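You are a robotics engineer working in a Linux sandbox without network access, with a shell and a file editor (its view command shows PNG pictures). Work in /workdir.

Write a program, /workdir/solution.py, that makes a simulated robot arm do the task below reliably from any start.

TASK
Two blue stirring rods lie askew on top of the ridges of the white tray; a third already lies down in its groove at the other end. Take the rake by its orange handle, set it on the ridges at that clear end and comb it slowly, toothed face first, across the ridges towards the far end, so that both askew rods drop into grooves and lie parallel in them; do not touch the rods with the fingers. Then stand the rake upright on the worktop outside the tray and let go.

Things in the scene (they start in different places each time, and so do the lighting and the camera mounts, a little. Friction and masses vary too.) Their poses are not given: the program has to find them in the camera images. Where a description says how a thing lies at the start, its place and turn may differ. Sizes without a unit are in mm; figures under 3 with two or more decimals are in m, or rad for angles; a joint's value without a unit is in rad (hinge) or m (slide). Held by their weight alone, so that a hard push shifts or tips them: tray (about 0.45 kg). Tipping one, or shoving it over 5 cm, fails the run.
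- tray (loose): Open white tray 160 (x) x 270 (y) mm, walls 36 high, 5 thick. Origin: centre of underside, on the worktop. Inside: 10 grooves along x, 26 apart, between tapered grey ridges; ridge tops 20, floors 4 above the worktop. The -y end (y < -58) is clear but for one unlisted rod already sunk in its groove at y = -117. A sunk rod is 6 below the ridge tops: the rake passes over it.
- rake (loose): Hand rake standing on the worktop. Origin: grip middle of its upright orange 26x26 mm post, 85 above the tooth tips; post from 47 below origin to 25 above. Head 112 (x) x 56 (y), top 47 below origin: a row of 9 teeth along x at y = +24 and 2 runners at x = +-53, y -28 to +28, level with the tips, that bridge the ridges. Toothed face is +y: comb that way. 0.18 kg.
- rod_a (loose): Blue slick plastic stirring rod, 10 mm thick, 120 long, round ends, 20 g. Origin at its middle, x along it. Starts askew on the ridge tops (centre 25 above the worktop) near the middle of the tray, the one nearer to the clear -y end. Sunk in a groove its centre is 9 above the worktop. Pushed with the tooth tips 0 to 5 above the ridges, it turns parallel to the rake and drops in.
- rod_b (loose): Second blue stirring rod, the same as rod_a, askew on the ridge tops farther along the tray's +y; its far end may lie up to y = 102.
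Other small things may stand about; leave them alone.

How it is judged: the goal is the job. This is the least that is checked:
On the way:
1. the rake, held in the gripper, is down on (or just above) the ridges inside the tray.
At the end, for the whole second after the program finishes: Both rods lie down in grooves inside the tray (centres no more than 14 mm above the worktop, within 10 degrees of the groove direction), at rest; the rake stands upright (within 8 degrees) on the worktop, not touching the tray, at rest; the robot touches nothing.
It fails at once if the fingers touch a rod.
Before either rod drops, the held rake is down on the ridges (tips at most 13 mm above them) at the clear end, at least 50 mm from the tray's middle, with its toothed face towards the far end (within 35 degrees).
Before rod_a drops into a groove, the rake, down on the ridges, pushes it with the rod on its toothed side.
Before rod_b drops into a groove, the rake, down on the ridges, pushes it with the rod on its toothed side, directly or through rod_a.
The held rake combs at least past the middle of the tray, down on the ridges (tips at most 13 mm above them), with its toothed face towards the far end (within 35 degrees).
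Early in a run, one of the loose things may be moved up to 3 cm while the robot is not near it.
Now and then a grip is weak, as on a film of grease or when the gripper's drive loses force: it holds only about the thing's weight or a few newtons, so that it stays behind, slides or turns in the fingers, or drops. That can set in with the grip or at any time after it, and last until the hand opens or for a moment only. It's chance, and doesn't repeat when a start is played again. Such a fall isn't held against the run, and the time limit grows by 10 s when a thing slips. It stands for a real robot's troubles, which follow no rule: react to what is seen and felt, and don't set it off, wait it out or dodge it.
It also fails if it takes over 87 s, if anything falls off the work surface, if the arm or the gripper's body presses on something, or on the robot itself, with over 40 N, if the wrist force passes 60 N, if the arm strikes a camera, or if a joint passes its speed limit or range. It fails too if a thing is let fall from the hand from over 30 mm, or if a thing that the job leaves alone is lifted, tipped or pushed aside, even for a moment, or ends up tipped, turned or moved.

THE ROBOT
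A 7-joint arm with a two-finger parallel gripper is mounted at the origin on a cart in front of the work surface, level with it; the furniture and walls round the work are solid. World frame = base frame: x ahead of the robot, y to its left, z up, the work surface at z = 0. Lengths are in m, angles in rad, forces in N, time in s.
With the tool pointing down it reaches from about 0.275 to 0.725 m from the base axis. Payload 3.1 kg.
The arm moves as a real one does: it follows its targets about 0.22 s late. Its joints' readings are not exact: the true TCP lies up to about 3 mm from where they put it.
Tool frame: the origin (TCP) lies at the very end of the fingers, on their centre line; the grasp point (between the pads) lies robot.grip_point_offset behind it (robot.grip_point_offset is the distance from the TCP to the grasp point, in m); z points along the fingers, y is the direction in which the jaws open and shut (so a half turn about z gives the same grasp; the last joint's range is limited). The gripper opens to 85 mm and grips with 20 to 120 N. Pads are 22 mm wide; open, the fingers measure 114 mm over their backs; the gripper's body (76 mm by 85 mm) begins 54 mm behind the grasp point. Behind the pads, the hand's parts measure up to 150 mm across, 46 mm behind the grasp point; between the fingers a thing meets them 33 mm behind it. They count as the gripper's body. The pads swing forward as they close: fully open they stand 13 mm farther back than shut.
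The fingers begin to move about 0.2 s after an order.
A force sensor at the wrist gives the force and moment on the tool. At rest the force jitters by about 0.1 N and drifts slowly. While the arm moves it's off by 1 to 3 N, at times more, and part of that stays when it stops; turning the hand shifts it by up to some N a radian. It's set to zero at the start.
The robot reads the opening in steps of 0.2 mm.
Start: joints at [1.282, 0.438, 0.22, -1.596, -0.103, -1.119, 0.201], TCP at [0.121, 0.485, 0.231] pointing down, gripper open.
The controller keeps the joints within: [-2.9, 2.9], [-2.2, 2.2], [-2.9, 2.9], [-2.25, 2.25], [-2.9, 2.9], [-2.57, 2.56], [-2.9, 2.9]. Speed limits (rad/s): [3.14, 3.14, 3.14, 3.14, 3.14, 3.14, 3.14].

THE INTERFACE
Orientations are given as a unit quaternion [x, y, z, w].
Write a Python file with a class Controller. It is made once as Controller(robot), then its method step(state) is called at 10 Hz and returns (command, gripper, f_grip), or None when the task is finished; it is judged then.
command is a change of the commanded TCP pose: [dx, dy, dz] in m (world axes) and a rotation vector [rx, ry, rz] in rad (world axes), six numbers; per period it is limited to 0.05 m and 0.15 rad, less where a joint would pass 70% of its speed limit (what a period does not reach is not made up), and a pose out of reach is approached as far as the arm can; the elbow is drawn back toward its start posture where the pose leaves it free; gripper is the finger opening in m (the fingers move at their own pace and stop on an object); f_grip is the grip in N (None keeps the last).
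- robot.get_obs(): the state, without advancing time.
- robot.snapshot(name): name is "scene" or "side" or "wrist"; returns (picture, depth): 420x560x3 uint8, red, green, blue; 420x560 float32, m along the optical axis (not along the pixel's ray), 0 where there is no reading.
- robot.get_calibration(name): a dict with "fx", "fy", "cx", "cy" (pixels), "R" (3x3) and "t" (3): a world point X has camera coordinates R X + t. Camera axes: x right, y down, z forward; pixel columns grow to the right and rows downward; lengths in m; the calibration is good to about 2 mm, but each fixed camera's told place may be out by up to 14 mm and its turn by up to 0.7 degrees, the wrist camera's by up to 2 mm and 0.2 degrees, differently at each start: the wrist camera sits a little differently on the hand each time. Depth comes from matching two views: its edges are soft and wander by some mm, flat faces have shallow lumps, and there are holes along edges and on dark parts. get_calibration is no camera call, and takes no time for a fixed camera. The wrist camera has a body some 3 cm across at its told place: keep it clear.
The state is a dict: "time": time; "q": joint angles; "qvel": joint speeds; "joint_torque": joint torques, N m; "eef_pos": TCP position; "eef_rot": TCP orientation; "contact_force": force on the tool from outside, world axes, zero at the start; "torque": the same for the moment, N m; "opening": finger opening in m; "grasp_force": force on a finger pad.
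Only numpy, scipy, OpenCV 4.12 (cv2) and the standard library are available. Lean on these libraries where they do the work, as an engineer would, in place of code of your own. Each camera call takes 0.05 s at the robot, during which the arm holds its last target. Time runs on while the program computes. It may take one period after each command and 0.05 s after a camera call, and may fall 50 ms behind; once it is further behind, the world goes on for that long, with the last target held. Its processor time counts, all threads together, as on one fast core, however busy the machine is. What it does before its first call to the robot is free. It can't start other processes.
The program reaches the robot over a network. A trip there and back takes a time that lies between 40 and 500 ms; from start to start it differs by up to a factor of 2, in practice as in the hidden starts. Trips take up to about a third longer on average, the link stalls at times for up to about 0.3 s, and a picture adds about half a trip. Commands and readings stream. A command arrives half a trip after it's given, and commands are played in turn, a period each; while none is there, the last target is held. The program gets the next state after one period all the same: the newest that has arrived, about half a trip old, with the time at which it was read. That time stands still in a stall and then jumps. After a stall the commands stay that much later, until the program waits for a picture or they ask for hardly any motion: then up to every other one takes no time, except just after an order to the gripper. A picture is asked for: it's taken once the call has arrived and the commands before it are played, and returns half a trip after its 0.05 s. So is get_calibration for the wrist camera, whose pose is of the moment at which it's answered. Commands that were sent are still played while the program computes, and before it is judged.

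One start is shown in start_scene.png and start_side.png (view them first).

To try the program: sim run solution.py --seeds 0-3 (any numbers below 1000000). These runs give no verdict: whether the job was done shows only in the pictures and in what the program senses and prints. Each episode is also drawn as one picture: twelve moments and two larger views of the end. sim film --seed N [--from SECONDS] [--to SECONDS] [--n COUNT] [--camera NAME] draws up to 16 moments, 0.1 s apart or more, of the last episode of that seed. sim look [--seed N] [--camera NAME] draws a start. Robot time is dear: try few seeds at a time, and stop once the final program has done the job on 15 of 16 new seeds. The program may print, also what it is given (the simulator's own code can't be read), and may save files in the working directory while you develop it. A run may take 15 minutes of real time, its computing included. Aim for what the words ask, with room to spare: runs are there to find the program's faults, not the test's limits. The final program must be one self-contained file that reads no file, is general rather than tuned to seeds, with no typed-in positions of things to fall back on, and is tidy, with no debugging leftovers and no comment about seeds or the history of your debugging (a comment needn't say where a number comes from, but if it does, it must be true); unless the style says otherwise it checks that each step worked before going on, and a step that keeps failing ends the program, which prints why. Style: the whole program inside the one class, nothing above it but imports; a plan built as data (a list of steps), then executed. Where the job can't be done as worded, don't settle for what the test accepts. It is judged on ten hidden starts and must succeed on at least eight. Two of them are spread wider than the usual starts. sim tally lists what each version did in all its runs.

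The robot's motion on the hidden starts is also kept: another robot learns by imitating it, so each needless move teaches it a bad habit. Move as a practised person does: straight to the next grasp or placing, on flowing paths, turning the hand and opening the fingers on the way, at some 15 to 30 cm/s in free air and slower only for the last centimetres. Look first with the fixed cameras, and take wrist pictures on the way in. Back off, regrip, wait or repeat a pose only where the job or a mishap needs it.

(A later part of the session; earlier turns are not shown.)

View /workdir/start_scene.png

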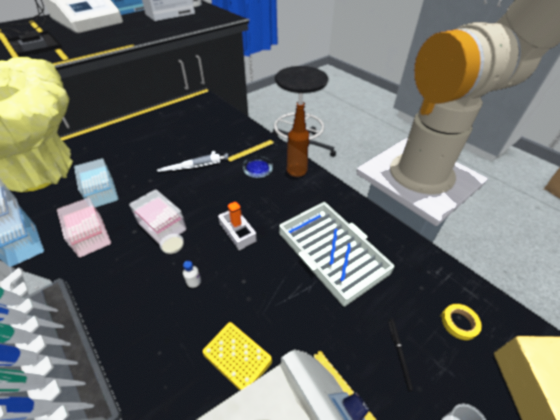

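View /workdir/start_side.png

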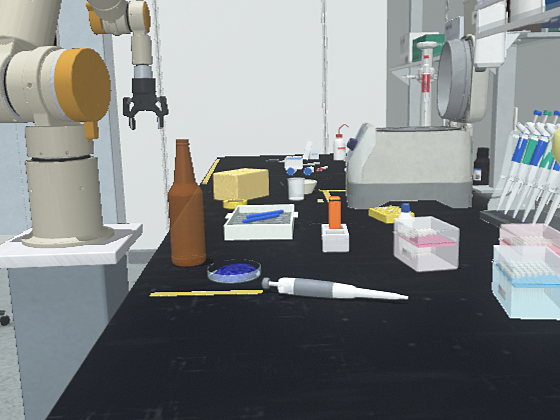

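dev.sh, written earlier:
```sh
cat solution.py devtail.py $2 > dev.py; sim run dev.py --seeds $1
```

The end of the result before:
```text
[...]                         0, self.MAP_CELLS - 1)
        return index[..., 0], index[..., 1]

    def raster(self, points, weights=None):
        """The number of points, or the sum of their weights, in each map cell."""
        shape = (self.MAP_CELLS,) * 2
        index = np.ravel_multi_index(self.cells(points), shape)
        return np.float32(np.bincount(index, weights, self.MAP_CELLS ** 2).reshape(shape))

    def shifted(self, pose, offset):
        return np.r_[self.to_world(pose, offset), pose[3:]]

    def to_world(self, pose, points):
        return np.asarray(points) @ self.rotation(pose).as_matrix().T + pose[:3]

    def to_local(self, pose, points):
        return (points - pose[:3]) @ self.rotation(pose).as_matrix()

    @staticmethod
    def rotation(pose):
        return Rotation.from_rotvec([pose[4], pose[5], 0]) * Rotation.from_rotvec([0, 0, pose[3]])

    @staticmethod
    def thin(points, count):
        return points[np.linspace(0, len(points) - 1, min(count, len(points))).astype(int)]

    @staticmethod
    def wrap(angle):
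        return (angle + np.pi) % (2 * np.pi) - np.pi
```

```bash
cd /workdir && cat -n solution.py | sed -n 1,450p
```

```bash
cd /workdir && cat -n solution.py | sed -n 451,900p; cat dev.sh devtail.py
```

```text
     1	from collections import Counter
     2	from types import SimpleNamespace
     3	
     4	import cv2
     5	import numpy as np
     6	from scipy import ndimage
     7	from scipy.interpolate import BSpline
     8	from scipy.optimize import least_squares
     9	from scipy.spatial.transform import Rotation
    10	
    11	
    12	class Controller:
    13	    """Combs two askew rods into the tray's grooves with the rake.
    14	
    15	    A pose is [x, y, z, yaw, tilt_x, tilt_y]. The tray's and the rake's origins are at the
    16	    middle of their undersides; the hand's is the TCP, and it points down at zero tilt.
    17	    A step that moves the arm is a generator that yields one command per period.
    18	    """
    19	
    20	    class Failed(Exception):
    21	        """A step did not work; `remedy` names the plan to go on with, if there is one."""
    22	
    23	        def __init__(self, why, remedy):
    24	            super().__init__(why)
    25	            self.remedy = remedy
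    26	
    27	    # Shapes, as boxes: centre and half sizes. The tray's floor is made deep, so that
    28	    # nothing is fitted to its underside.
    29	    RAKE = 1e-3 * np.array(
    30	        [[0, 0, 74, 13, 13, 36], [0, 0, 34, 14, 28, 4]]
    31	        + [[0, 24 * s, 33, 56, 4, 5] for s in (-1, 1)]
    32	        + [[53 * s, 0, 19, 3, 28, 19] for s in (-1, 1)])
    33	    TRAY = 1e-3 * np.array(
    34	        [[0, 0, -16, 80, 135, 20]]
    35	        + [[77.5 * s, 0, 18, 2.5, 135, 18] for s in (-1, 1)]
    36	        + [[0, 132.5 * s, 18, 80, 2.5, 18] for s in (-1, 1)]
    37	        + [[0, 26 * i, 12, 75, 3.5, 8] for i in range(-4, 5)])
    38	    # Points on the undersides of the hand (fingers, links, camera) and of the rake.
    39	    HAND_HULL = 1e-3 * np.array(
    40	        [[0, y, 0] for y in (-45, 0, 45)] + [[0, y, 55] for y in (-68, 68)]
    41	        + [[x, y, 70] for x in (-30, 30) for y in (-30, 30)] + [[75, 0, 125]]
    42	        + [[x, y, 170] for x in (-45, 45) for y in (-45, 45)])
    43	    RAKE_HULL = 1e-3 * np.array([[x, y, 0] for x in (-56, -28, 0, 28, 56) for y in (-28, 0, 28)])
    44	
    45	    POST_TOP = 0.110
    46	    GRIP_HEIGHT = 0.083           # of the grasp point above the tooth tips
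    47	    RIDGE_TOP = 0.020
    48	    COMB_FROM, COMB_MIDDLE, COMB_TO = -0.093, 0.017, 0.085   # the rake's y in the tray
    49	    COMB_GAP = 0.0024             # between the tooth tips and the ridges
    50	    OVERSHOOT = 0.0015            # allowed for at the end of a descent
    51	    EASE_BACK, SWIVEL = 0.012, 0.23      # to free a pinched rod
    52	    # Stations (y, turn) that take two rods along askew until the front one is at the far wall.
    53	    SLANTED_STROKE = [(0.024, 0.45), (0.040, 0.45), (0.057, 0.45), (0.064, 0.36), (0.050, 0), (0.060, 0)]
    54	    CARRY_HEIGHT = 0.080          # of the tooth tips
    55	    LOOK_HEIGHT = 0.148           # of the TCP above the rake's underside
    56	
    57	    PERIOD = 0.1
    58	    SPEED, NEAR_SPEED, COMB_SPEED, TOUCH_SPEED = 0.30, 0.10, 0.03, 0.002
    59	    ACCELERATION = 0.6
    60	    TURN_RATE = 1.3
    61	    WRIST_RANGE = 2.55            # of the hand's yaw either side of the arm's heading
    62	    OPEN, GRIP_FORCE = 0.070, 22.0
    63	    TOUCH_FORCE, PRESS_FORCE, CRASH_FORCE = 2.2, 9.0, 20.0
    64	    JAM_MOMENT = 0.22
    65	    TRIES = 4
    66	
    67	    CELL, MAP_CELLS = 0.004, 500  # top-down maps, centred on the robot's base
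    68	
    69	    def __init__(self, robot):
    70	        self.robot = robot
    71	        self.state = robot.get_obs()
    72	        self.target = np.r_[self.hand_pose()[:4], 0, 0]
    73	        self.rest = None          # the target when the latest wrist picture was taken
    74	        self.opening = self.state["opening"]
    75	        self.cameras = {}
    76	        self.rake = self.tray = None
    77	        self.teeth_evidence = 0.0
    78	        self.leading_side = 0.0   # of the tray, to which the farthest raised rod points
    79	        self.height_error = 0.0   # of the rake as the wrist camera sees it
    80	        self.heights = self.bare = None
    81	        self.grip = None          # the rake's place and yaw in the hand, while held
    82	        self.stand = None         # the pose in which the held rake is to be set down
    83	        self.view = None          # the latest wrist picture with the rake in hand
    84	        self.unloaded = None      # the one taken over the tray, with the rake hanging free
    85	        self.comb_gap = self.COMB_GAP
    86	        self.combed = False
    87	        self.commands = self.execute()
    88	
    89	    def step(self, state):
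    90	        self.state = state
    91	        if self.rest is not None:
    92	            self.anchor_target()
    93	        return next(self.commands, None)
    94	
    95	    # ------------------------------------------------------------------ plan
    96	
    97	    def make_plan(self, name):
    98	        """The steps from the named situation to the end of the job."""
    99	        put_away = [self.carry_to_free_spot, self.sight_grip, self.check_grip, self.set_down,
   100	                    self.let_go, self.check_result]
   101	        stroke = [self.comb_past_middle, self.comb_to_end, self.check_rods, self.check_grip]
   102	        to_tray = [self.carry_to_tray, self.sight_tray, self.check_grip, self.land]
   103	        use = ([] if self.combed else to_tray + stroke) + put_away
   104	        fetch = [self.sight_teeth, self.reach_for_rake, self.sight_rake, self.grasp] + use
   105	        again = [self.check_result] if self.combed else [self.find_rake] + fetch
   106	        return {
   107	            "start": [self.survey] + fetch,
   108	            "fetch": [self.find_rake] + fetch,
   109	            "use": use,
   110	            "empty hand": [self.let_go] + again,
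   111	            "weak grip": [self.sight_grip, self.check_grip] + use,
   112	            "regrip": [self.set_down, self.let_go] + again,
   113	            "unjam": [self.ease_back, self.check_grip, self.comb_past_jam] + stroke + put_away,
   114	        }[name]
   115	
   116	    def execute(self):
   117	        plan, failures = self.make_plan("start"), Counter()
   118	        while plan:
   119	            step = plan.pop(0)
   120	            try:
   121	                yield from step() or ()
   122	            except self.Failed as failure:
   123	                failures[step.__name__] += 1
   124	                print(f"{self.state['time']:.1f} s, {step.__name__}: {failure}")
   125	                if failure.remedy is None or failures[step.__name__] >= self.TRIES:
   126	                    print(f"Giving up at {step.__name__}: {failure}.")
   127	                    return
   128	                plan = self.make_plan(failure.remedy)
   129	        print("Done: the rods lie in grooves and the rake stands on the worktop.")
   130	
   131	    # ----------------------------------------------------------------- steps
   132	
   133	    def survey(self):
   134	        """Find the tray, the rake and the clutter with the fixed cameras."""
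   135	        self.cameras = {name: self.read_camera(name) for name in ("wrist", "scene", "side")}
   136	        views = [self.look("scene"), self.look("side")]
   137	        self.tray = self.locate_tray(views[0])
   138	        self.rake = None
   139	        found = [self.update_rake(view) for view in reversed(views)]
   140	        if self.tray is None or not any(found):
   141	            raise self.Failed("the tray or the rake is not in sight", "start")
   142	        self.note_leading_side(views[0])
   143	        self.map_clutter(views)
   144	
   145	    def find_rake(self):
   146	        if not any(self.update_rake(self.look(name)) for name in ("wrist", "scene", "side")):
   147	            raise self.Failed("no standing rake is in sight", "fetch")
   148	
   149	    def sight_teeth(self):
   150	        """If the fixed cameras left the toothed face in doubt, look at it on the way in."""
   151	        if self.teeth_evidence > 0.25:
   152	            return
   153	        yaw = self.choose_grasp()[3]
   154	        options = []
   155	        for radius in (0.07, 0.10, 0.13):
   156	            for angle in np.arange(24) * np.pi / 12:
   157	                pose = np.r_[self.rake[:3], yaw, 0, 0]
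   158	                pose[:3] += radius * np.cos(angle), radius * np.sin(angle), self.LOOK_HEIGHT + 0.02
   159	                ahead = self.to_local(pose, self.rake[:3])[0]
   160	                eye = self.to_local(self.rake, self.to_world(pose, self.cameras["wrist"].eye))
   161	                cost = (np.linalg.norm(pose[:2] - self.target[:2]) + radius
   162	                        + (abs(eye[1]) < 0.125) + (not -0.07 < ahead < 0.08)
   163	                        + 10 * self.overlap(pose) + 10 * self.out_of_reach(pose))
   164	                options.append((cost, pose))
   165	        yield from self.travel(min(options, key=lambda option: option[0])[1])
   166	        self.sight_rake()
   167	
   168	    def reach_for_rake(self):
   169	        """Go to just above the post, so that the last look comes right before the grasp."""
   170	        pose = np.r_[self.rake[:3], self.choose_grasp()[3], 0, 0]
   171	        pose = self.shifted(pose, [-0.012, 0, self.LOOK_HEIGHT])
   172	        if np.linalg.norm((pose - self.target)[:4]) > 0.025:
   173	            yield from self.travel(pose)
   174	
   175	    def sight_rake(self):
   176	        if not self.update_rake(self.look("wrist")):
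   177	            raise self.Failed("the wrist camera does not see the rake", "fetch")
   178	        self.height_error = 0.0
   179	        for support in (0.0, self.RIDGE_TOP):
   180	            if abs(self.rake[2] - support) < 0.005 and np.linalg.norm(self.rake[4:]) < 0.045:
   181	                self.height_error = self.rake[2] - support
   182	                self.rake[[2, 4, 5]] = support, 0, 0
   183	
   184	    def grasp(self):
   185	        pose = self.choose_grasp()
   186	        yield from self.move([self.shifted(pose, [0, 0, height]) for height in (0.07, 0.045, -0.001)],
   187	                             slow_end=0.04, guard=self.force_guard(self.PRESS_FORCE, "empty hand"))
   188	        yield from self.hold(2)
   189	        self.opening = 0.0
   190	        for period in range(20):
   191	            # The pads swing forward as they close: give way, so as not to press the rake down.
   192	            yield self.command(self.shifted(self.target, [0, 0, 0.0008 * (period < 7)]))
   193	            if self.state["grasp_force"] > 1 or self.state["opening"] < 0.027:
   194	                break
   195	        hand = self.hand_pose()
   196	        yield from self.hold(1)
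   197	        if not 0.022 < self.state["opening"] < 0.030 or self.grip_is_weak():
   198	            raise self.Failed("the fingers have no firm hold of the post", "empty hand")
   199	        self.grip = np.r_[0, 0, self.to_local(hand, self.rake[:3])[2], self.rake[3] - pose[3], 0, 0]
   200	        self.stand = self.rake
   201	        print("GRASP z", hand[2], "err", self.height_error, "tgt-hand", (self.target - hand).round(4))  #DBG
   202	
   203	    def carry_to_tray(self):
   204	        """Hover at the clear end, shifted so that the camera can see the end wall."""
   205	        shift = np.interp(-np.sin(self.grip[3]), [-1, 0, 1], [0.015, 0, -0.09])
   206	        yield from self.carry(self.on_ridges(self.COMB_FROM + shift))
   207	
   208	    def sight_tray(self):
   209	        yield from self.sight_grip()
   210	        self.unloaded = self.view
   211	        tray = self.locate_tray(self.view, self.tray)
   212	        if tray is None:
   213	            tray = self.locate_tray(self.look("scene"), self.tray)
   214	            self.tray = self.tray if tray is None else tray
   215	            raise self.Failed("the wrist camera does not see the tray", "use")
   216	        self.tray = tray
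   217	        self.stand = self.on_ridges(self.COMB_FROM)
   218	
   219	    def check_grip(self):
   220	        """Measure how the rake sits in the fingers, in the latest wrist picture."""
   221	        hand = self.view.hand
   222	        expected = self.held_rake(hand)
   223	        rake = self.locate_held_rake(self.view, expected)
   224	        if rake is None:
   225	            self.grip[2] = -self.POST_TOP
   226	            raise self.Failed("the rake is not seen in its place in the fingers", "regrip")
   227	        slide = expected[2] + self.height_error - rake[2]
   228	        swing = (rake[4:] - expected[4:]) @ self.rotation(hand).apply([0, 1, 0])[:2]
   229	        print("grip", self.to_local(hand, rake[:3]).round(4), "slide", round(slide, 4), "swing", np.degrees(swing).round(1))  #DBG
   230	        self.grip[:2] = self.to_local(hand, rake[:3])[:2]
   231	        if slide > 0.005 or abs(swing) > 0.06 or abs(self.grip[0]) > 0.009:
   232	            self.grip[2] = self.to_world(rake, self.RAKE_HULL)[:, 2].min() - self.height_error - hand[2]
   233	            raise self.Failed("the rake is out of place in the fingers", "regrip")
   234	        # Smaller shifts are allowed for, as far as they exceed what the camera can resolve.
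   235	        self.grip[2] -= slide * (slide > 0.001)
   236	        self.grip[5] += swing - np.clip(swing, -0.012, 0.012)
   237	        if self.grip_is_weak():
   238	            raise self.Failed("the grip has lost its force", "regrip")
   239	
   240	    def land(self):
   241	        """Bring the tips down to skim the ridges: pressed on them, they would drag the tray."""
   242	        yield from self.lower(self.comb_gap + self.OVERSHOOT)
   243	        yield from self.hold(2)
   244	
   245	    def comb_past_middle(self):
   246	        y = self.rake_y()
   247	        if y < self.COMB_MIDDLE - 0.005:
   248	            yield from self.stroke([(0.7 * y + 0.3 * self.COMB_MIDDLE, 0), (self.COMB_MIDDLE, 0)])
   249	
   250	    def comb_to_end(self):
   251	        """By now the first rod has mostly dropped. If not, the two must not share a groove."""
   252	        stations = []
   253	        if self.rake_y() < self.SLANTED_STROKE[1][0] and self.two_rods_ahead(self.look("scene")):
   254	            stations = [(y, turn * self.leading_side) for y, turn in self.SLANTED_STROKE]
   255	        yield from self.stroke(stations + [(self.COMB_TO, 0)], then_wait=3)
   256	
   257	    def ease_back(self):
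   258	        """Draw the teeth back a little, so that a pinched rod can drop, and look."""
   259	        y = self.rake_y() - self.EASE_BACK
   260	        if y < self.COMB_FROM + self.EASE_BACK:
   261	            raise self.Failed("there is no room behind the rake", "use")
   262	        back = self.hand_for(self.shifted(self.on_ridges(y), [0, 0, self.comb_gap + self.OVERSHOOT]))
   263	        yield from self.move([back], speed=self.NEAR_SPEED, guard=self.grip_guard)
   264	        self.stand = self.on_ridges(y)
   265	        yield from self.sight_grip()
   266	        tray = self.locate_tray(self.view, self.tray)
   267	        self.tray = self.tray if tray is None else tray
   268	        self.note_leading_side(self.view)
   269	
   270	    def comb_past_jam(self):
   271	        """A rod is pinched at its low end: lead with the other side and tip it over the ridge."""
   272	        caught, swivel = self.rake_y() + self.EASE_BACK, self.SWIVEL * self.leading_side
   273	        farthest = self.COMB_TO - 0.010
   274	        yield from self.stroke(
   275	            [(min(caught - 0.006, farthest), swivel), (min(caught + 0.010, farthest), swivel),
   276	             (min(caught + 0.022, self.COMB_TO - 0.002), 0)], speed=0.6 * self.COMB_SPEED)
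   277	
   278	    def check_rods(self):
   279	        self.view = self.look("wrist")
   280	        if self.within_teeth(self.raised_rods(self.view, self.tray)):
   281	            raise self.Failed("a rod still lies on the ridges", "use")
   282	        self.combed = True
   283	
   284	    def carry_to_free_spot(self):
   285	        yield from self.carry(self.choose_spot())
   286	
   287	    def sight_grip(self):
   288	        yield from self.settle()
   289	        self.view = self.look("wrist")
   290	        self.grip_guard()
   291	
   292	    def set_down(self):
   293	        """Lower the rake until it is felt to stand."""
   294	        contact = self.hand_for(self.stand)[2]
   295	        if self.target[2] > contact + 0.003:
   296	            yield from self.lower(0.002)
   297	        lowest = self.stand[2] + self.GRIP_HEIGHT - self.robot.grip_point_offset - 0.008
   298	        forces = [self.state["contact_force"][2]]
   299	        while self.target[2] > lowest:
   300	            speed = self.TOUCH_SPEED * (0.4 if -0.002 < self.target[2] - contact < 0 else 1)
   301	            yield self.command(self.shifted(self.target, [0, 0, -speed * self.PERIOD]))
   302	            self.grip_guard()
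   303	            height, force = self.state["eef_pos"][2], self.state["contact_force"][2]
   304	            margin = self.TOUCH_FORCE * (1 if height < contact + 0.004 else 3)
   305	            if force - np.median(forces[-12:]) > margin:
   306	                print("TOUCH", round(height, 4), "predicted", round(contact, 4))  #DBG
   307	                return
   308	            forces.append(force)
   309	        raise self.Failed("nothing firm was felt under the rake", "empty hand")
   310	
   311	    def let_go(self):
   312	        """Open the fingers and rise clear of the post."""
   313	        if self.grip is not None:
   314	            self.rake, self.grip = self.held_rake(self.hand_pose()), None
   315	        self.opening = self.OPEN
   316	        for _ in range(15):
   317	            yield from self.hold(1)
   318	            if self.state["opening"] > 0.034:
   319	                break
   320	        clear = self.shifted(self.target, [0, 0, 0.06])
   321	        top = np.r_[clear[:2], max(clear[2], self.LOOK_HEIGHT), clear[3], 0, 0]
   322	        yield from self.move([clear, top])
   323	        yield from self.settle()
   324	
   325	    def check_result(self):
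   326	        self.find_rake()
   327	        if (self.rake[2] > 0.012 or np.linalg.norm(self.rake[4:]) > 0.08
   328	                or self.gap_to_tray(self.rake) < 0.003):
   329	            raise self.Failed("the rake does not stand free on the worktop", "fetch")
   330	        view = self.look("scene")
   331	        tray = self.locate_tray(view, self.tray)
   332	        raised = self.raised_rods(view, self.tray if tray is None else tray)
   333	        if self.within_teeth(raised):
   334	            self.combed = False
   335	            raise self.Failed("a rod still lies on the ridges", "fetch")
   336	        if len(raised):
   337	            raise self.Failed("two rods share a groove, too low for the rake to part them", None)
   338	
   339	    # --------------------------------------------------------------- choices
   340	
   341	    def on_ridges(self, y):
   342	        return np.r_[self.to_world(self.tray, [0, y, 0])[:2], self.RIDGE_TOP, self.tray[3], 0, 0]
   343	
   344	    def rake_y(self):
   345	        """How far along the tray the held rake has been sent."""
   346	        return self.to_local(self.tray, self.held_rake(self.target)[:3])[1]
   347	
   348	    def held_rake(self, hand):
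   349	        swing = self.grip[5] * self.rotation(hand).apply([0, 1, 0])[:2]
   350	        return np.r_[self.to_world(hand, self.grip[:3]), hand[3] + self.grip[3], hand[4:] + swing]
   351	
   352	    def hand_for(self, rake, grip=None):
   353	        """The hand's pose that puts the rake at a pose, within the wrist's range."""
   354	        grip = self.grip if grip is None else grip
   355	        heading = np.arctan2(rake[1], rake[0])
   356	        hand = np.r_[rake[:3], heading + self.wrap(rake[3] - grip[3] - heading), rake[4:]]
   357	        hand[4:] -= grip[5] * self.rotation(hand).apply([0, 1, 0])[:2]
   358	        return self.shifted(hand, -grip[:3])
   359	
   360	    def choose_grasp(self):
   361	        """Of the four grasps on the post, the one that suits the whole job best."""
   362	        uses = [] if self.combed else [self.on_ridges(y) for y in (self.COMB_FROM, self.COMB_TO)]
   363	        options = []
   364	        for quarter in range(4):
   365	            grip = np.r_[0, 0, self.robot.grip_point_offset - self.GRIP_HEIGHT,
   366	                         quarter * np.pi / 2, 0, 0]
   367	            poses = [self.hand_for(rake, grip) for rake in [self.rake] + uses]
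   368	            turning = np.abs(np.diff([self.target[3]] + [pose[3] for pose in poses])).sum()
   369	            jaws_across_stroke = quarter % 2 == 1
   370	            cost = 0.1 * turning + 0.2 * jaws_across_stroke + sum(
   371	                20 * self.overlap(pose) + 10 * self.out_of_reach(pose) for pose in poses)
   372	            options.append((cost, poses[0]))
   373	        return min(options, key=lambda option: option[0])[1]
   374	
   375	    def choose_spot(self):
   376	        """The nearest bare place on the worktop for the rake, as it is turned now."""
   377	        here = self.held_rake(self.target)
   378	        axis = np.arange(-0.5, 0.5, 0.012)
   379	        offsets = np.stack(np.meshgrid(axis, axis, [0.0]), -1).reshape(-1, 3)
   380	        outline = self.to_world(np.r_[here[:2], 0, here[3], 0, 0], self.RAKE_HULL)
   381	        outlines = outline + offsets[:, None]
   382	        room = np.minimum(self.bare[self.cells(outlines)] - 0.012,
   383	                          self.tray_distance(outlines)).min(1)
   384	        costs = np.linalg.norm(offsets, axis=1) + 20 * np.maximum(0.028 - room, 0)
   385	        best = np.inf, None
   386	        for index in np.argsort(costs):
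   387	            if costs[index] >= best[0]:
   388	                break
   389	            spot = np.r_[here[:2] + offsets[index, :2], 0, here[3], 0, 0]
   390	            hand = self.hand_for(spot)
   391	            cost = (costs[index] + 0.1 * abs(hand[3] - self.target[3])
   392	                    + 20 * self.overlap(hand) + 20 * self.out_of_reach(hand, 0.34, 0.68))
   393	            if cost < best[0]:
   394	                best = cost, spot
   395	        return best[1]
   396	
   397	    def out_of_reach(self, hand, nearest=0.29, farthest=0.72):
   398	        radius = np.hypot(hand[0], hand[1])
   399	        twist = abs(hand[3] - np.arctan2(hand[1], hand[0]))
   400	        return max(nearest - radius, radius - farthest, 0) + max(twist - self.WRIST_RANGE, 0)
   401	
   402	    def overlap(self, hand, loaded=False):
   403	        """How far the hand would have to rise to be above the clutter."""
   404	        points = self.to_world(hand, self.HAND_HULL)
   405	        if loaded:
   406	            points = np.r_[points, self.to_world(self.held_rake(hand), self.RAKE_HULL)]
   407	        return max(0.0, np.max(self.heights[self.cells(points)] + 0.015 - points[:, 2]))
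   408	
   409	    def tray_distance(self, points):
   410	        """Horizontal distance from the tray and its side lugs; negative inside."""
   411	        return (np.abs(self.to_local(self.tray, points)[..., :2]) - [0.095, 0.135]).max(-1)
   412	
   413	    def gap_to_tray(self, rake):
   414	        return self.tray_distance(self.to_world(rake, self.RAKE_HULL)).min()
   415	
   416	    # ---------------------------------------------------------------- motion
   417	
   418	    def command(self, pose):
   419	        turn = self.rotation(pose) * self.rotation(self.target).inv()
   420	        change = np.r_[pose[:3] - self.target[:3], turn.as_rotvec()]
   421	        self.target = pose.copy()
   422	        return change, self.opening, self.GRIP_FORCE
   423	
   424	    def anchor_target(self):
   425	        """Just after a wrist picture the arm is still at rest: where it is, its target was."""
   426	        error = self.hand_pose()[:4] - self.rest[:4]
   427	        self.target[:4] += error * (1.0 if np.linalg.norm(error[:3]) > 0.0025 else 0.5)
   428	        self.rest = None
   429	
   430	    def hold(self, periods, guard=None):
   431	        for _ in range(periods):
   432	            yield self.command(self.target)
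   433	            if guard:
   434	                guard()
   435	
   436	    def settle(self):
   437	        """Let the arm catch up with its target, as a wrist picture needs."""
   438	        yield from self.hold(3)
   439	
   440	    def move(self, waypoints, speed=SPEED, slow_end=0.0, guard=None):
   441	        """One flowing motion that rounds the corners at the waypoints and ends on the last."""
   442	        points = np.array([self.target] + list(waypoints))
   443	        degree = min(2, len(points) - 1)
   444	        knots = np.r_[[0] * degree, np.linspace(0, 1, len(points) - degree + 1), [1] * degree]
   445	        path = BSpline(knots, points, degree)(np.linspace(0, 1, 200))
   446	        steps = np.diff(path, axis=0)
   447	        lever = max(speed / self.TURN_RATE, 0.07)    # a turn counts as this much way a radian
   448	        length = 1e-9 + np.maximum(np.linalg.norm(steps[:, :3], axis=1),
   449	                                   np.linalg.norm(steps[:, 3:], axis=1) * lever)
   450	        done = np.r_[0, np.cumsum(length)]
```

```text
   451	        bend = np.linalg.norm(np.diff(steps[:, :3] / length[:, None], axis=0), axis=1) / length[1:]
   452	        squared = np.r_[0, np.minimum(speed ** 2, 1.5 * self.ACCELERATION / (bend + 1e-9)), 0]
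   453	        squared = np.where(done[-1] - done < slow_end, np.minimum(squared, self.NEAR_SPEED ** 2), squared)
   454	        gain = 2 * self.ACCELERATION * np.abs(np.subtract.outer(done, done))
   455	        speeds = np.sqrt((squared + gain).min(1))
   456	        times = np.r_[0, np.cumsum(2 * length / (speeds[1:] + speeds[:-1]))]
   457	        for time in np.linspace(0, times[-1], int(np.ceil(times[-1] / self.PERIOD)) + 1)[1:]:
   458	            yield self.command(np.array([np.interp(time, times, axis) for axis in path.T]))
   459	            if guard:
   460	                guard()
   461	
   462	    def route(self, start, goal, loaded):
   463	        """Waypoints between two poses that keep off the robot's base and above the clutter."""
   464	        count = 3 + int(np.linalg.norm(goal[:2] - start[:2]) / 0.06)
   465	        line = np.linspace(start, goal, count)
   466	        radius = np.hypot(line[:, 0], line[:, 1])
   467	        shortfall = max(min(radius[0], radius[-1], 0.40) - radius.min(), 0)
   468	        bulge = np.sin(np.linspace(0, np.pi, count))
   469	        line[:, :2] *= (1 + shortfall * bulge / radius)[:, None]
   470	        rise = np.array([self.overlap(pose, loaded) for pose in line])
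   471	        distance = np.abs(np.subtract.outer(np.arange(count), np.arange(count)))
   472	        line[:, 2] += (rise - 0.025 * np.maximum(distance - 1, 0)).max(1)
   473	        return list(line)
   474	
   475	    def travel(self, goal):
   476	        self.opening = self.OPEN
   477	        yield from self.move(self.route(self.target, goal, False)[1:],
   478	                             guard=self.force_guard(self.CRASH_FORCE, "empty hand"))
   479	        yield from self.settle()
   480	
   481	    def carry(self, stand):
   482	        """Lift the rake straight up, then take it to hover above its next stand."""
   483	        goal = self.hand_for(np.r_[stand[:2], self.CARRY_HEIGHT, stand[3:]])
   484	        lifted = np.r_[self.target[:2], goal[2], self.target[3:]]
   485	        crash_guard = self.force_guard(self.CRASH_FORCE, "use")
   486	
   487	        def guard():
   488	            crash_guard()
   489	            if self.grip_is_weak() and np.linalg.norm(self.target[:2] - lifted[:2]) < 0.08:
   490	                raise self.Failed("the grip has lost its force", "weak grip")
   491	        yield from self.move(self.route(lifted, goal, True), guard=guard)
   492	        self.stand = stand
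   493	
   494	    def lower(self, gap):
   495	        """Bring the rake over its stand and down to a small gap above it."""
   496	        goal = self.shifted(self.hand_for(self.stand), [0, 0, gap])
   497	        above = np.r_[goal[:2], self.target[2], goal[3:]]
   498	        yield from self.move([above, (above + goal) / 2, goal], slow_end=0.03,
   499	                             guard=self.force_guard(self.PRESS_FORCE, "use"))
   500	
   501	    def stroke(self, stations, speed=COMB_SPEED, then_wait=0):
   502	        """Skim the ridges through (y, turn) stations in the tray, feeling for a catch."""
   503	        pinched = dragged = 0
   504	
   505	        def guard():
   506	            nonlocal pinched, dragged
   507	            self.grip_guard()
   508	            self.stand = self.on_ridges(self.rake_y())
   509	            if self.grip_is_weak():
   510	                raise self.Failed("the grip has lost its force", "regrip")
   511	            press = self.state["contact_force"][2] - self.unloaded.force[2]
   512	            moment = np.linalg.norm((self.state["torque"] - self.unloaded.torque)[:2])
   513	            self.mom = max(getattr(self, "mom", 0), moment); self.prs = max(getattr(self, "prs", 0), press)  #DBG
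   514	            # A pinched rod holds the rake back without pressing; a brush on the ridges passes.
   515	            dragged = dragged + 1 if moment > self.JAM_MOMENT else 0
   516	            pinched = pinched + 1 if dragged and press < self.TOUCH_FORCE else 0
   517	            if pinched >= 2 or dragged >= 5 or press > self.CRASH_FORCE:
   518	                # The light tray goes along with a caught rake.
   519	                self.tray[:2] += self.target[:2] - self.state["eef_pos"][:2]
   520	                self.comb_gap += 0.001 * (press > self.TOUCH_FORCE)
   521	                raise self.Failed("the rake has caught on something", "unjam")
   522	        yield from self.move([self.hand_for(self.on_ridges(y) + [0, 0, self.comb_gap, turn, 0, 0])
   523	                              for y, turn in stations], speed=speed, guard=guard)
   524	        yield from self.hold(then_wait, guard)
   525	        print("MOM", round(self.prs, 1), round(self.mom, 2))  #DBG
   526	
   527	    def grip_guard(self):
   528	        if self.grip is not None and self.state["opening"] < 0.018:
   529	            raise self.Failed("the rake has left the fingers", "empty hand")
   530	
   531	    def grip_is_weak(self):
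   532	        return self.state["grasp_force"] < 0.65 * self.GRIP_FORCE
   533	
   534	    def force_guard(self, limit, remedy):
   535	        """A check, for each period of a motion, that nothing is hit or lost."""
   536	        before = self.state["contact_force"]
   537	
   538	        def guard():
   539	            self.grip_guard()
   540	            force = self.state["contact_force"]
   541	            if min(np.linalg.norm(force - before), np.linalg.norm(force)) > limit:
   542	                raise self.Failed("the hand ran into something", remedy)
   543	        return guard
   544	
   545	    # ------------------------------------------------------------ perception
   546	
   547	    def look(self, name):
   548	        """Take a picture and turn it into world points with colour classes."""
   549	        camera = self.cameras[name]
   550	        picture, depth = self.robot.snapshot(name)
   551	        self.state = self.robot.get_obs()
   552	        hand = self.hand_pose()
   553	        turn, eye = camera.turn, camera.eye
   554	        if name == "wrist":
   555	            self.rest = self.target.copy()
   556	            turn, eye = self.rotation(hand).as_matrix() @ turn, self.to_world(hand, eye)
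   557	        kernel = np.ones((3, 3), np.uint8)
   558	        jump = cv2.dilate(depth, kernel) - cv2.erode(np.where(depth > 0, depth, 9), kernel)
   559	        valid = (depth > 0) & (depth < 2) & (jump < 0.035 * depth)
   560	        points = (camera.rays[valid] * depth[valid][:, None]) @ np.float32(turn.T) + np.float32(eye)
   561	        colours = cv2.cvtColor(picture, cv2.COLOR_RGB2HSV)
   562	        hue, saturation, value = colours[valid].T
   563	        worktop = np.percentile(value[np.abs(points[:, 2]) < 0.03][::10], 25)
   564	        bright = value > 1.3 * worktop + 35
   565	        view = SimpleNamespace(
   566	            name=name, camera=camera, hand=hand, force=self.state["contact_force"], torque=self.state["torque"],
   567	            turn=turn, eye=eye, depth=depth, points=points,
   568	            lit=colours[..., 2] > 1.3 * worktop + 15, pale=bright & (saturation < 70), dark=~bright,
   569	            orange=(hue > 4) & (hue < 29) & (saturation > 150) & (value > 70),
   570	            blue=(hue > 98) & (hue < 118) & (saturation > 140) & (value > 70))
   571	        if name != "wrist":
   572	            self.level(view)
   573	        return view
   574	
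   575	    def read_camera(self, name):
   576	        """Pixel rays and the camera's pose: in the world, or on the hand for the wrist."""
   577	        told = self.robot.get_calibration(name)
   578	        turn = np.array(told["R"]).T
   579	        eye = -turn @ told["t"]
   580	        if name == "wrist":
   581	            self.state = self.robot.get_obs()
   582	            hand = self.hand_pose()
   583	            turn, eye = self.rotation(hand).as_matrix().T @ turn, self.to_local(hand, eye)
   584	        rows, columns = np.mgrid[:420, :560]
   585	        rays = np.stack([(columns - told["cx"]) / told["fx"], (rows - told["cy"]) / told["fy"],
   586	                         np.ones(rows.shape)], -1)
   587	        return SimpleNamespace(told=told, turn=turn, eye=eye, rays=np.float32(rays))
   588	
   589	    def level(self, view):
   590	        """Correct a fixed camera's tilt and height so that the worktop lies at z = 0."""
   591	        sample = view.points[view.dark][::15]
   592	        sample = sample[(np.hypot(sample[:, 0], sample[:, 1]) < 0.9) & (np.abs(sample[:, 2]) < 0.04)]
   593	        design = np.c_[sample[:, :2] - view.eye[:2], np.ones(len(sample))]
   594	        plane = np.r_[0, 0, np.median(sample[:, 2])]
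   595	        for tolerance in (0.012, 0.006, 0.003):
   596	            near = np.abs(design @ plane - sample[:, 2]) < tolerance
   597	            plane = np.linalg.lstsq(design[near], sample[near, 2], rcond=None)[0]
   598	        turn = Rotation.from_rotvec([-plane[1], plane[0], 0]).as_matrix()
   599	        eye = view.eye - [0, 0, plane[2]]
   600	        view.points = view.points @ np.float32(turn.T) + np.float32(eye - turn @ view.eye)
   601	        view.turn, view.eye = turn @ view.turn, eye
   602	
   603	    def map_clutter(self, views):
   604	        """Map the heights to keep above, and each cell's distance from anything not bare."""
   605	        shape = (self.MAP_CELLS,) * 2
   606	        heights = np.zeros(shape, np.float32)
   607	        for view in views:
   608	            points = view.points[(view.points[:, 2] > 0.012) & (view.points[:, 2] < 0.45)]
   609	            points = points[(np.abs(np.hypot(*points[:, :2].T) - 0.56) < 0.31)
   610	                            & (np.hypot(*(points[:, :2] - self.target[:2]).T) > 0.15)
   611	                            & (np.hypot(*(points[:, :2] - self.rake[:2]).T) > 0.06)]
   612	            np.maximum.at(heights, self.cells(points), points[:, 2])
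   613	        self.heights = cv2.dilate(heights, cv2.getStructuringElement(cv2.MORPH_ELLIPSE, (15, 15)))
   614	
   615	        view = views[0]
   616	        flat = view.dark & (np.abs(view.points[:, 2]) < 0.01)
   617	        seen = self.raster(view.points[flat])
   618	        total = self.raster(view.points[flat], view.points[flat, 2])
   619	        fine, broad = (cv2.GaussianBlur(total, (0, 0), sigma)
   620	                       / (cv2.GaussianBlur(seen, (0, 0), sigma) + 1e-6) for sigma in (0.8, 6))
   621	        things = self.raster(view.points[~flat & (np.abs(view.points[:, 2] - 0.15) < 0.16)]) > 0
   622	        known = cv2.morphologyEx(np.uint8(seen > 0), cv2.MORPH_CLOSE, np.ones((7, 7), np.uint8))
   623	        bumps = ndimage.label(fine - broad > 0.002)[0]
   624	        things |= (bumps > 0) & (np.bincount(bumps.ravel()) > 16)[bumps] | (fine - broad > 0.0035)
   625	        bare = (known > 0) & ~things
   626	        self.dbg = fine - broad, bare  #DBG
   627	        axis = (np.arange(self.MAP_CELLS) + 0.5 - self.MAP_CELLS / 2) * self.CELL
   628	        centres = np.stack(np.meshgrid(axis, axis, [0.0], indexing="ij"), -1)[:, :, 0]
   629	        bare |= (np.abs(self.to_local(self.rake, centres)[..., :2]) < [0.075, 0.05]).all(-1)
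   630	        self.bare = cv2.distanceTransform(np.uint8(bare), cv2.DIST_L2, 5) * self.CELL
   631	
   632	    def locate_tray(self, view, before=None):
   633	        """Match the tray's footprint from above, then fit its walls and ridges."""
   634	        height = view.points[:, 2]
   635	        raised = (height < 0.045) & np.where(view.pale, height > -0.004, height > 0.009)
   636	        if self.grip is not None:
   637	            raised &= np.abs(self.to_local(self.held_rake(view.hand), view.points)
   638	                             - [0, 0, 0.05]).max(1) > 0.058
   639	        ground = view.dark & (np.abs(height) < 0.005)
   640	        image = np.sign(self.raster(view.points[raised & (view.pale | view.blue)])) \
   641	            - np.sign(self.raster(view.points[ground]))
   642	        half = 46
   643	        if before is None:
   644	            yaws = np.radians(np.arange(0, 180, 6))
   645	            low, high = self.cells(np.array([0.1, -0.7])), self.cells(np.array([1.0, 0.7]))
   646	        else:
   647	            yaws = before[3] + np.radians(np.arange(-16, 17, 4))
   648	            middle = np.array(self.cells(before[:3]))
   649	            low, high = np.maximum(middle - half - 20, 0), middle + half + 21
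   650	        image = image[low[0]:high[0], low[1]:high[1]]
   651	        x, y = np.mgrid[-half:half + 1, -half:half + 1] * self.CELL
   652	        best = -np.inf, None
   653	        for yaw in yaws:
   654	            outside = np.maximum(np.abs(x * np.cos(yaw) + y * np.sin(yaw)) - 0.080,
   655	                                 np.abs(y * np.cos(yaw) - x * np.sin(yaw)) - 0.135)
   656	            template = np.float32(np.where(outside < 0, 1, -1) * (outside < 0.024))
   657	            _, score, _, corner = cv2.minMaxLoc(cv2.matchTemplate(image, template, cv2.TM_CCORR))
   658	            if score > best[0]:
   659	                place = (np.add(corner[::-1], low) + half + 0.5 - self.MAP_CELLS / 2) * self.CELL
   660	                best = score, np.r_[place, 0, yaw, 0, 0]
   661	        tray = best[1]
   662	        near = (np.abs(self.to_local(tray, view.points[raised])[:, :2]) < [0.09, 0.145]).all(1)
   663	        points = view.points[raised][near]
   664	        if len(points) < 500:
   665	            return None
   666	        walls = points[:, 2] > 0.024
   667	        sample = np.r_[self.thin(points[walls], 350), self.thin(points[~walls], 250)]
   668	        tray[2] = self.height_error if view.name == "wrist" else 0.0
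   669	        # Walls slimmed to sheets come first, lest points settle on a wall's hidden face.
   670	        tray, _ = self.fit(self.TRAY - [0, 0, 0, 0.002, 0.002, 0], sample, tray, [0, 1, 3])
   671	        tray, misfit = self.fit(self.TRAY, sample, tray, [0, 1, 3])
   672	        print("tray", view.name, tray.round(4), best[0], np.mean(misfit < 0.003).round(2))  #DBG
   673	        # Without an end wall in sight, the match may be out by a whole groove.
   674	        x, y, _ = np.abs(self.to_local(tray, points[walls])).T
   675	        print("  end", np.sum((x < 0.07) & (np.abs(y - 0.1325) < 0.006)))  #DBG
   676	        if np.mean(misfit < 0.004) < 0.5 or np.sum((x < 0.07) & (np.abs(y - 0.1325) < 0.006)) < 60:
   677	            return None
   678	        if before is None:
   679	            x, y, z = self.to_local(tray, view.points[view.blue]).T
   680	            y = y[(np.abs(x) < 0.075) & (np.abs(y) < 0.13) & (z < 0.04)]
   681	            if len(y) < 20:
   682	                return None
   683	            sunk_rod_ahead = np.mean(np.sign(y) * (np.abs(y) > 0.108))
   684	            askew_rods_ahead = np.mean(y * (np.abs(y) < 0.104))
   685	            print("dir", sunk_rod_ahead, askew_rods_ahead)  #DBG
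   686	            if sunk_rod_ahead > 5 * askew_rods_ahead:
   687	                tray[3] += np.pi
   688	        return tray
   689	
   690	    def raised_rods(self, view, tray):
   691	        """The blue points, in the tray's frame, that are too high for a rod sunk in a groove."""
   692	        blue = self.to_local(tray, view.points[view.blue])
   693	        blue = blue[(np.abs(blue) < [0.08, 0.135, 0.05]).all(1)]
   694	        print("rods", view.name, len(blue), np.percentile(blue[:, 2], [5, 50, 80, 90, 97]).round(4) if len(blue) else 0)  #DBG
   695	        raised = blue[blue[:, 2] > 0.0185]
   696	        return raised if len(raised) > max(15, 0.12 * len(blue)) else raised[:0]
   697	
   698	    def within_teeth(self, raised):
   699	        """Whether a raised rod stands high enough for the teeth to push it."""
   700	        return len(raised) > 0 and np.percentile(raised[:, 2], 90) > self.RIDGE_TOP + 0.0045
   701	
   702	    def note_leading_side(self, view):
   703	        x, y, z = self.raised_rods(view, self.tray).T
   704	        if len(x):
   705	            self.leading_side = np.sign(x[y + z > np.percentile(y + z, 88)].mean() - x.mean())
   706	
   707	    def two_rods_ahead(self, view):
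   708	        """Whether the blue in front of the teeth is too broad to be a single rod."""
   709	        tray = self.locate_tray(view, self.tray)
   710	        if tray is None:
   711	            return False
   712	        x, y, z = self.to_local(tray, view.points[view.blue]).T
   713	        ahead = (np.abs(x) < 0.08) & (y > self.COMB_MIDDLE + 0.031) & (y < 0.135) & (z < 0.04)
   714	        x, y = x[ahead], y[ahead]
   715	        if np.sum(z[ahead] > self.RIDGE_TOP) < 30:
   716	            return False
   717	        across = y - np.polyval(np.polyfit(x, y, 1), x)
   718	        print("AHEAD", len(x), np.ptp(np.percentile(across, [15, 85])))  #DBG
   719	        return np.ptp(np.percentile(across, [15, 85])) > 0.0095
   720	
   721	    def update_rake(self, view):
   722	        """Find the rake by its post and head, and weigh which face has the teeth."""
   723	        orange = view.points[view.orange]
   724	        orange = orange[(orange[:, 2] > 0.05) & (orange[:, 2] < 0.21)
   725	                        & (np.hypot(orange[:, 0], orange[:, 1]) < 0.8)]
   726	        labels, count = ndimage.label(ndimage.binary_dilation(self.raster(orange) > 0))
   727	        owners = labels[self.cells(orange)]
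   728	        for label in np.argsort(-np.bincount(owners, minlength=count + 1))[:count]:
   729	            post = orange[owners == label]
   730	            if len(post) < 25:
   731	                break
   732	            low, high = np.percentile(post, [3, 97], axis=0)
   733	            if not 0.085 < high[2] < 0.165 or np.max((high - low)[:2]) > 0.055:
   734	                continue
   735	            base = np.r_[(low + high)[:2] / 2, max(high[2] - self.POST_TOP, 0)]
   736	            rake = self.fit_rake(view, self.best_guess(
   737	                view, [np.r_[base, yaw, 0, 0] for yaw in np.radians(np.arange(0, 180, 10))]))
   738	            if rake is not None:
   739	                self.orient_rake(view, rake)
   740	                return True
   741	        return False
   742	
   743	    def locate_held_rake(self, view, expected):
   744	        """Fit the held rake, which may have slid between the pads or swung about their axis."""
   745	        ahead, jaws, up = self.rotation(view.hand).as_matrix().T
   746	        pivot = view.hand[:3] + self.robot.grip_point_offset * up
   747	        guesses = []
   748	        for angle in (0.0, -0.2, 0.2, -0.4, 0.4):
   749	            turn = Rotation.from_rotvec(angle * jaws).as_matrix()
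   750	            for slide in (0.0, 0.01, 0.02, 0.032):
   751	                for shift in (0.0, -0.012, 0.012):
   752	                    place = pivot + turn @ (expected[:3] - pivot - slide * up + shift * ahead)
   753	                    guesses.append(np.r_[place, expected[3], expected[4:] + angle * jaws[:2]])
   754	        return self.fit_rake(view, self.best_guess(view, guesses))
   755	
   756	    def best_guess(self, view, poses):
   757	        """The rake pose whose surface passes nearest to the pale and orange points about it."""
   758	        points = view.points[view.pale | view.orange]
   759	        middle = np.mean(poses, axis=0)[:3] + [0, 0, 0.07]
   760	        points = self.thin(points[(np.abs(points - middle) < [0.075, 0.075, 0.055]).all(1)], 200)
   761	        return min(poses, key=lambda pose: np.minimum(
   762	            np.abs(self.distance(self.RAKE, points, pose)), 0.008).sum())
   763	
   764	    def head_points(self, view, rake):
   765	        local = self.to_local(rake, view.points[view.pale])
   766	        return view.points[view.pale][(np.hypot(local[:, 0], local[:, 1]) < 0.075)
   767	                                      & (np.abs(local[:, 2] - 0.037) < 0.017)]
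   768	
   769	    def fit_rake(self, view, rake):
   770	        """Refine a guess of the rake's pose; None if the picture does not bear it out."""
   771	        post = view.points[view.orange]
   772	        post = post[np.linalg.norm(self.to_local(rake, post) - [0, 0, 0.075], axis=1) < 0.055]
   773	        for _ in range(2):
   774	            head = self.thin(self.head_points(view, rake), 400)
   775	            if len(head) < 40 or len(post) < 20:
   776	                return None
   777	            rake, misfit = self.fit(self.RAKE, np.r_[head, self.thin(post, 150)], rake,
   778	                                    np.arange(6 if view.name == "wrist" else 4))
   779	        fitting = self.to_local(rake, head[misfit[:len(head)] < 0.003])
   780	        print("rake", view.name, rake.round(4), len(fitting), len(head), np.ptp(fitting, axis=0).round(3) if len(fitting) else 0)  #DBG
   781	        print("  post", np.mean(misfit[len(head):] < 0.005).round(2))  #DBG
   782	        if (len(fitting) < 0.5 * len(head) or np.ptp(fitting[:, 0]) < 0.035
   783	                or np.mean(misfit[len(head):] < 0.005) < 0.5):
   784	            return None
   785	        return rake
   786	
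   787	    def orient_rake(self, view, rake):
   788	        """Turn the fitted pose so that +y is the face where rays stop at the teeth."""
   789	        if self.rake is None:
   790	            self.teeth_evidence = 0.0
   791	        else:
   792	            rake[3] = self.rake[3] + self.wrap(2 * (rake[3] - self.rake[3])) / 2
   793	        self.teeth_evidence += self.teeth_vote(view, rake, 1) - self.teeth_vote(view, rake, -1)
   794	        if self.teeth_evidence < 0:
   795	            rake[3] += np.pi
   796	            self.teeth_evidence *= -1
   797	        self.rake = rake
   798	
   799	    def teeth_vote(self, view, rake, side):
   800	        """Positive if rays stop at one long face of the head, negative if they pass."""
   801	        grid = np.meshgrid(np.linspace(-0.046, 0.046, 47), [0.024 * side], [0.009, 0.013, 0.017])
   802	        spots = self.to_world(rake, np.stack(grid, -1).reshape(-1, 3))
   803	        back = (view.eye - spots) / np.linalg.norm(view.eye - spots, axis=1)[:, None]
   804	        rays = spots + np.arange(-0.04, 0.11, 0.005)[:, None, None] * back
   805	        clear = self.distance(self.RAKE, rays.reshape(-1, 3), rake).reshape(rays.shape[:2]).min(0)
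   806	        x, y, z = ((spots[clear > 0.002] - view.eye) @ view.turn).T
   807	        told = view.camera.told
   808	        pixels = [told["cy"] + told["fy"] * y / z, told["cx"] + told["fx"] * x / z]
   809	        behind = (ndimage.map_coordinates(view.depth, pixels, order=0) - z) / (0.005 + 0.008 * z)
   810	        lit = ndimage.map_coordinates(view.lit, pixels, order=0)
   811	        stopped = np.sum((np.abs(behind) < 1) & lit)
   812	        passed = np.sum((behind > 1) | (np.abs(behind) < 1) & ~lit)
   813	        print("   side", side, len(z), stopped, passed)  #DBG
   814	        return (stopped - 0.6 * passed) / len(spots)
   815	
   816	    def fit(self, boxes, points, pose, free):
   817	        """Fit the `free` entries of a shape's pose to points on its surface."""
   818	        def moved(change):
   819	            return pose + change @ np.eye(6)[free]
   820	        result = least_squares(lambda change: self.distance(boxes, points, moved(change)),
   821	                               np.zeros(len(free)), loss="cauchy", f_scale=0.002, max_nfev=20, ftol=2e-4,
   822	                               x_scale=np.array([0.004, 0.004, 0.004, 0.06, 0.06, 0.06])[free])
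   823	        return moved(result.x), np.abs(result.fun)
   824	
   825	    # -------------------------------------------------------------- geometry
   826	
   827	    def distance(self, boxes, points, pose):
   828	        """Signed distance of points from a shape made of boxes."""
   829	        beyond = np.abs(self.to_local(pose, points).T[:, None] - boxes.T[:3, :, None]) \
   830	            - boxes.T[3:, :, None]
   831	        return (np.sqrt((np.maximum(beyond, 0) ** 2).sum(0)) + np.minimum(beyond.max(0), 0)).min(0)
   832	
   833	    def hand_pose(self):
   834	        """The hand's measured pose, with the yaw taken about the arm's heading."""
   835	        position = self.state["eef_pos"]
   836	        turn = Rotation.from_quat(self.state["eef_rot"]) * Rotation.from_rotvec([np.pi, 0, 0])
   837	        tilt = Rotation.align_vectors([turn.apply([0, 0, 1])], [[0, 0, 1]])[0]
   838	        heading = np.arctan2(position[1], position[0])
   839	        yaw = heading + self.wrap((tilt.inv() * turn).as_rotvec()[2] - heading)
   840	        return np.r_[position, yaw, tilt.as_rotvec()[:2]]
   841	
   842	    def cells(self, points):
   843	        index = np.clip(np.floor(points[..., :2] / self.CELL + self.MAP_CELLS / 2).astype(int),
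   844	                        0, self.MAP_CELLS - 1)
   845	        return index[..., 0], index[..., 1]
   846	
   847	    def raster(self, points, weights=None):
   848	        """The number of points, or the sum of their weights, in each map cell."""
   849	        shape = (self.MAP_CELLS,) * 2
   850	        index = np.ravel_multi_index(self.cells(points), shape)
   851	        return np.float32(np.bincount(index, weights, self.MAP_CELLS ** 2).reshape(shape))
   852	
   853	    def shifted(self, pose, offset):
   854	        return np.r_[self.to_world(pose, offset), pose[3:]]
   855	
   856	    def to_world(self, pose, points):
   857	        return np.asarray(points) @ self.rotation(pose).as_matrix().T + pose[:3]
   858	
   859	    def to_local(self, pose, points):
   860	        return (points - pose[:3]) @ self.rotation(pose).as_matrix()
   861	
   862	    @staticmethod
   863	    def rotation(pose):
   864	        return Rotation.from_rotvec([pose[4], pose[5], 0]) * Rotation.from_rotvec([0, 0, pose[3]])
   865	
   866	    @staticmethod
   867	    def thin(points, count):
   868	        return points[np.linspace(0, len(points) - 1, min(count, len(points))).astype(int)]
   869	
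   870	    @staticmethod
   871	    def wrap(angle):
   872	        return (angle + np.pi) % (2 * np.pi) - np.pi
cat solution.py devtail.py $2 > dev.py; sim run dev.py --seeds $1

import pickle, os
_Base=Controller
class _Spy:
    def __init__(s,r): s.r=r; s.grip_point_offset=r.grip_point_offset; s.pics=[]; s.cal={}
    def get_obs(s): return s.r.get_obs()
    def get_calibration(s,n): c=s.r.get_calibration(n); s.cal[n]=(c,s.r.get_obs()); return c
    def snapshot(s,n): p=s.r.snapshot(n); s.pics.append((n,p,s.r.get_obs())); return p
class Controller(_Base):
    def __init__(s,r):
        np.set_printoptions(precision=4,suppress=True,linewidth=200)
        s.log=[]; s.cur=''; _Base.__init__(s,_Spy(r))
    def make_plan(s,name):
        def w(f):
            def g():
                s.cur=f.__name__; print('>%.1f %s'%(s.state['time'],s.cur)); return f()
            g.__name__=f.__name__; return g
        return [w(f) for f in _Base.make_plan(s,name)]
    def step(s,st):
        o=None
        try:
            o=_Base.step(s,st)
            s.log.append((s.cur,st,s.target.copy(),s.opening))
            with open('/workdir/data/live_%d.txt'%int(s.robot.cal['scene'][0]['t'][0]*1e6),'a' if len(s.log)>1 else 'w') as f: print('%5.2f %-14s'%(st['time'],s.cur[:14]),(s.target[:3]*1000).round(2),(st['eef_pos']*1000).round(2),st['contact_force'].round(1),'%.1f %.1f'%(st['opening']*1000,st['grasp_force']),st['torque'].round(2),file=f)
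        finally:
            if o is None:
                f='/workdir/data/r_%d.pkl'%int(s.robot.cal['scene'][0]['t'][0]*1e6); print(f)
                pickle.dump((s.log,s.robot.pics,s.robot.cal),open(f,'wb'))
        return o
```

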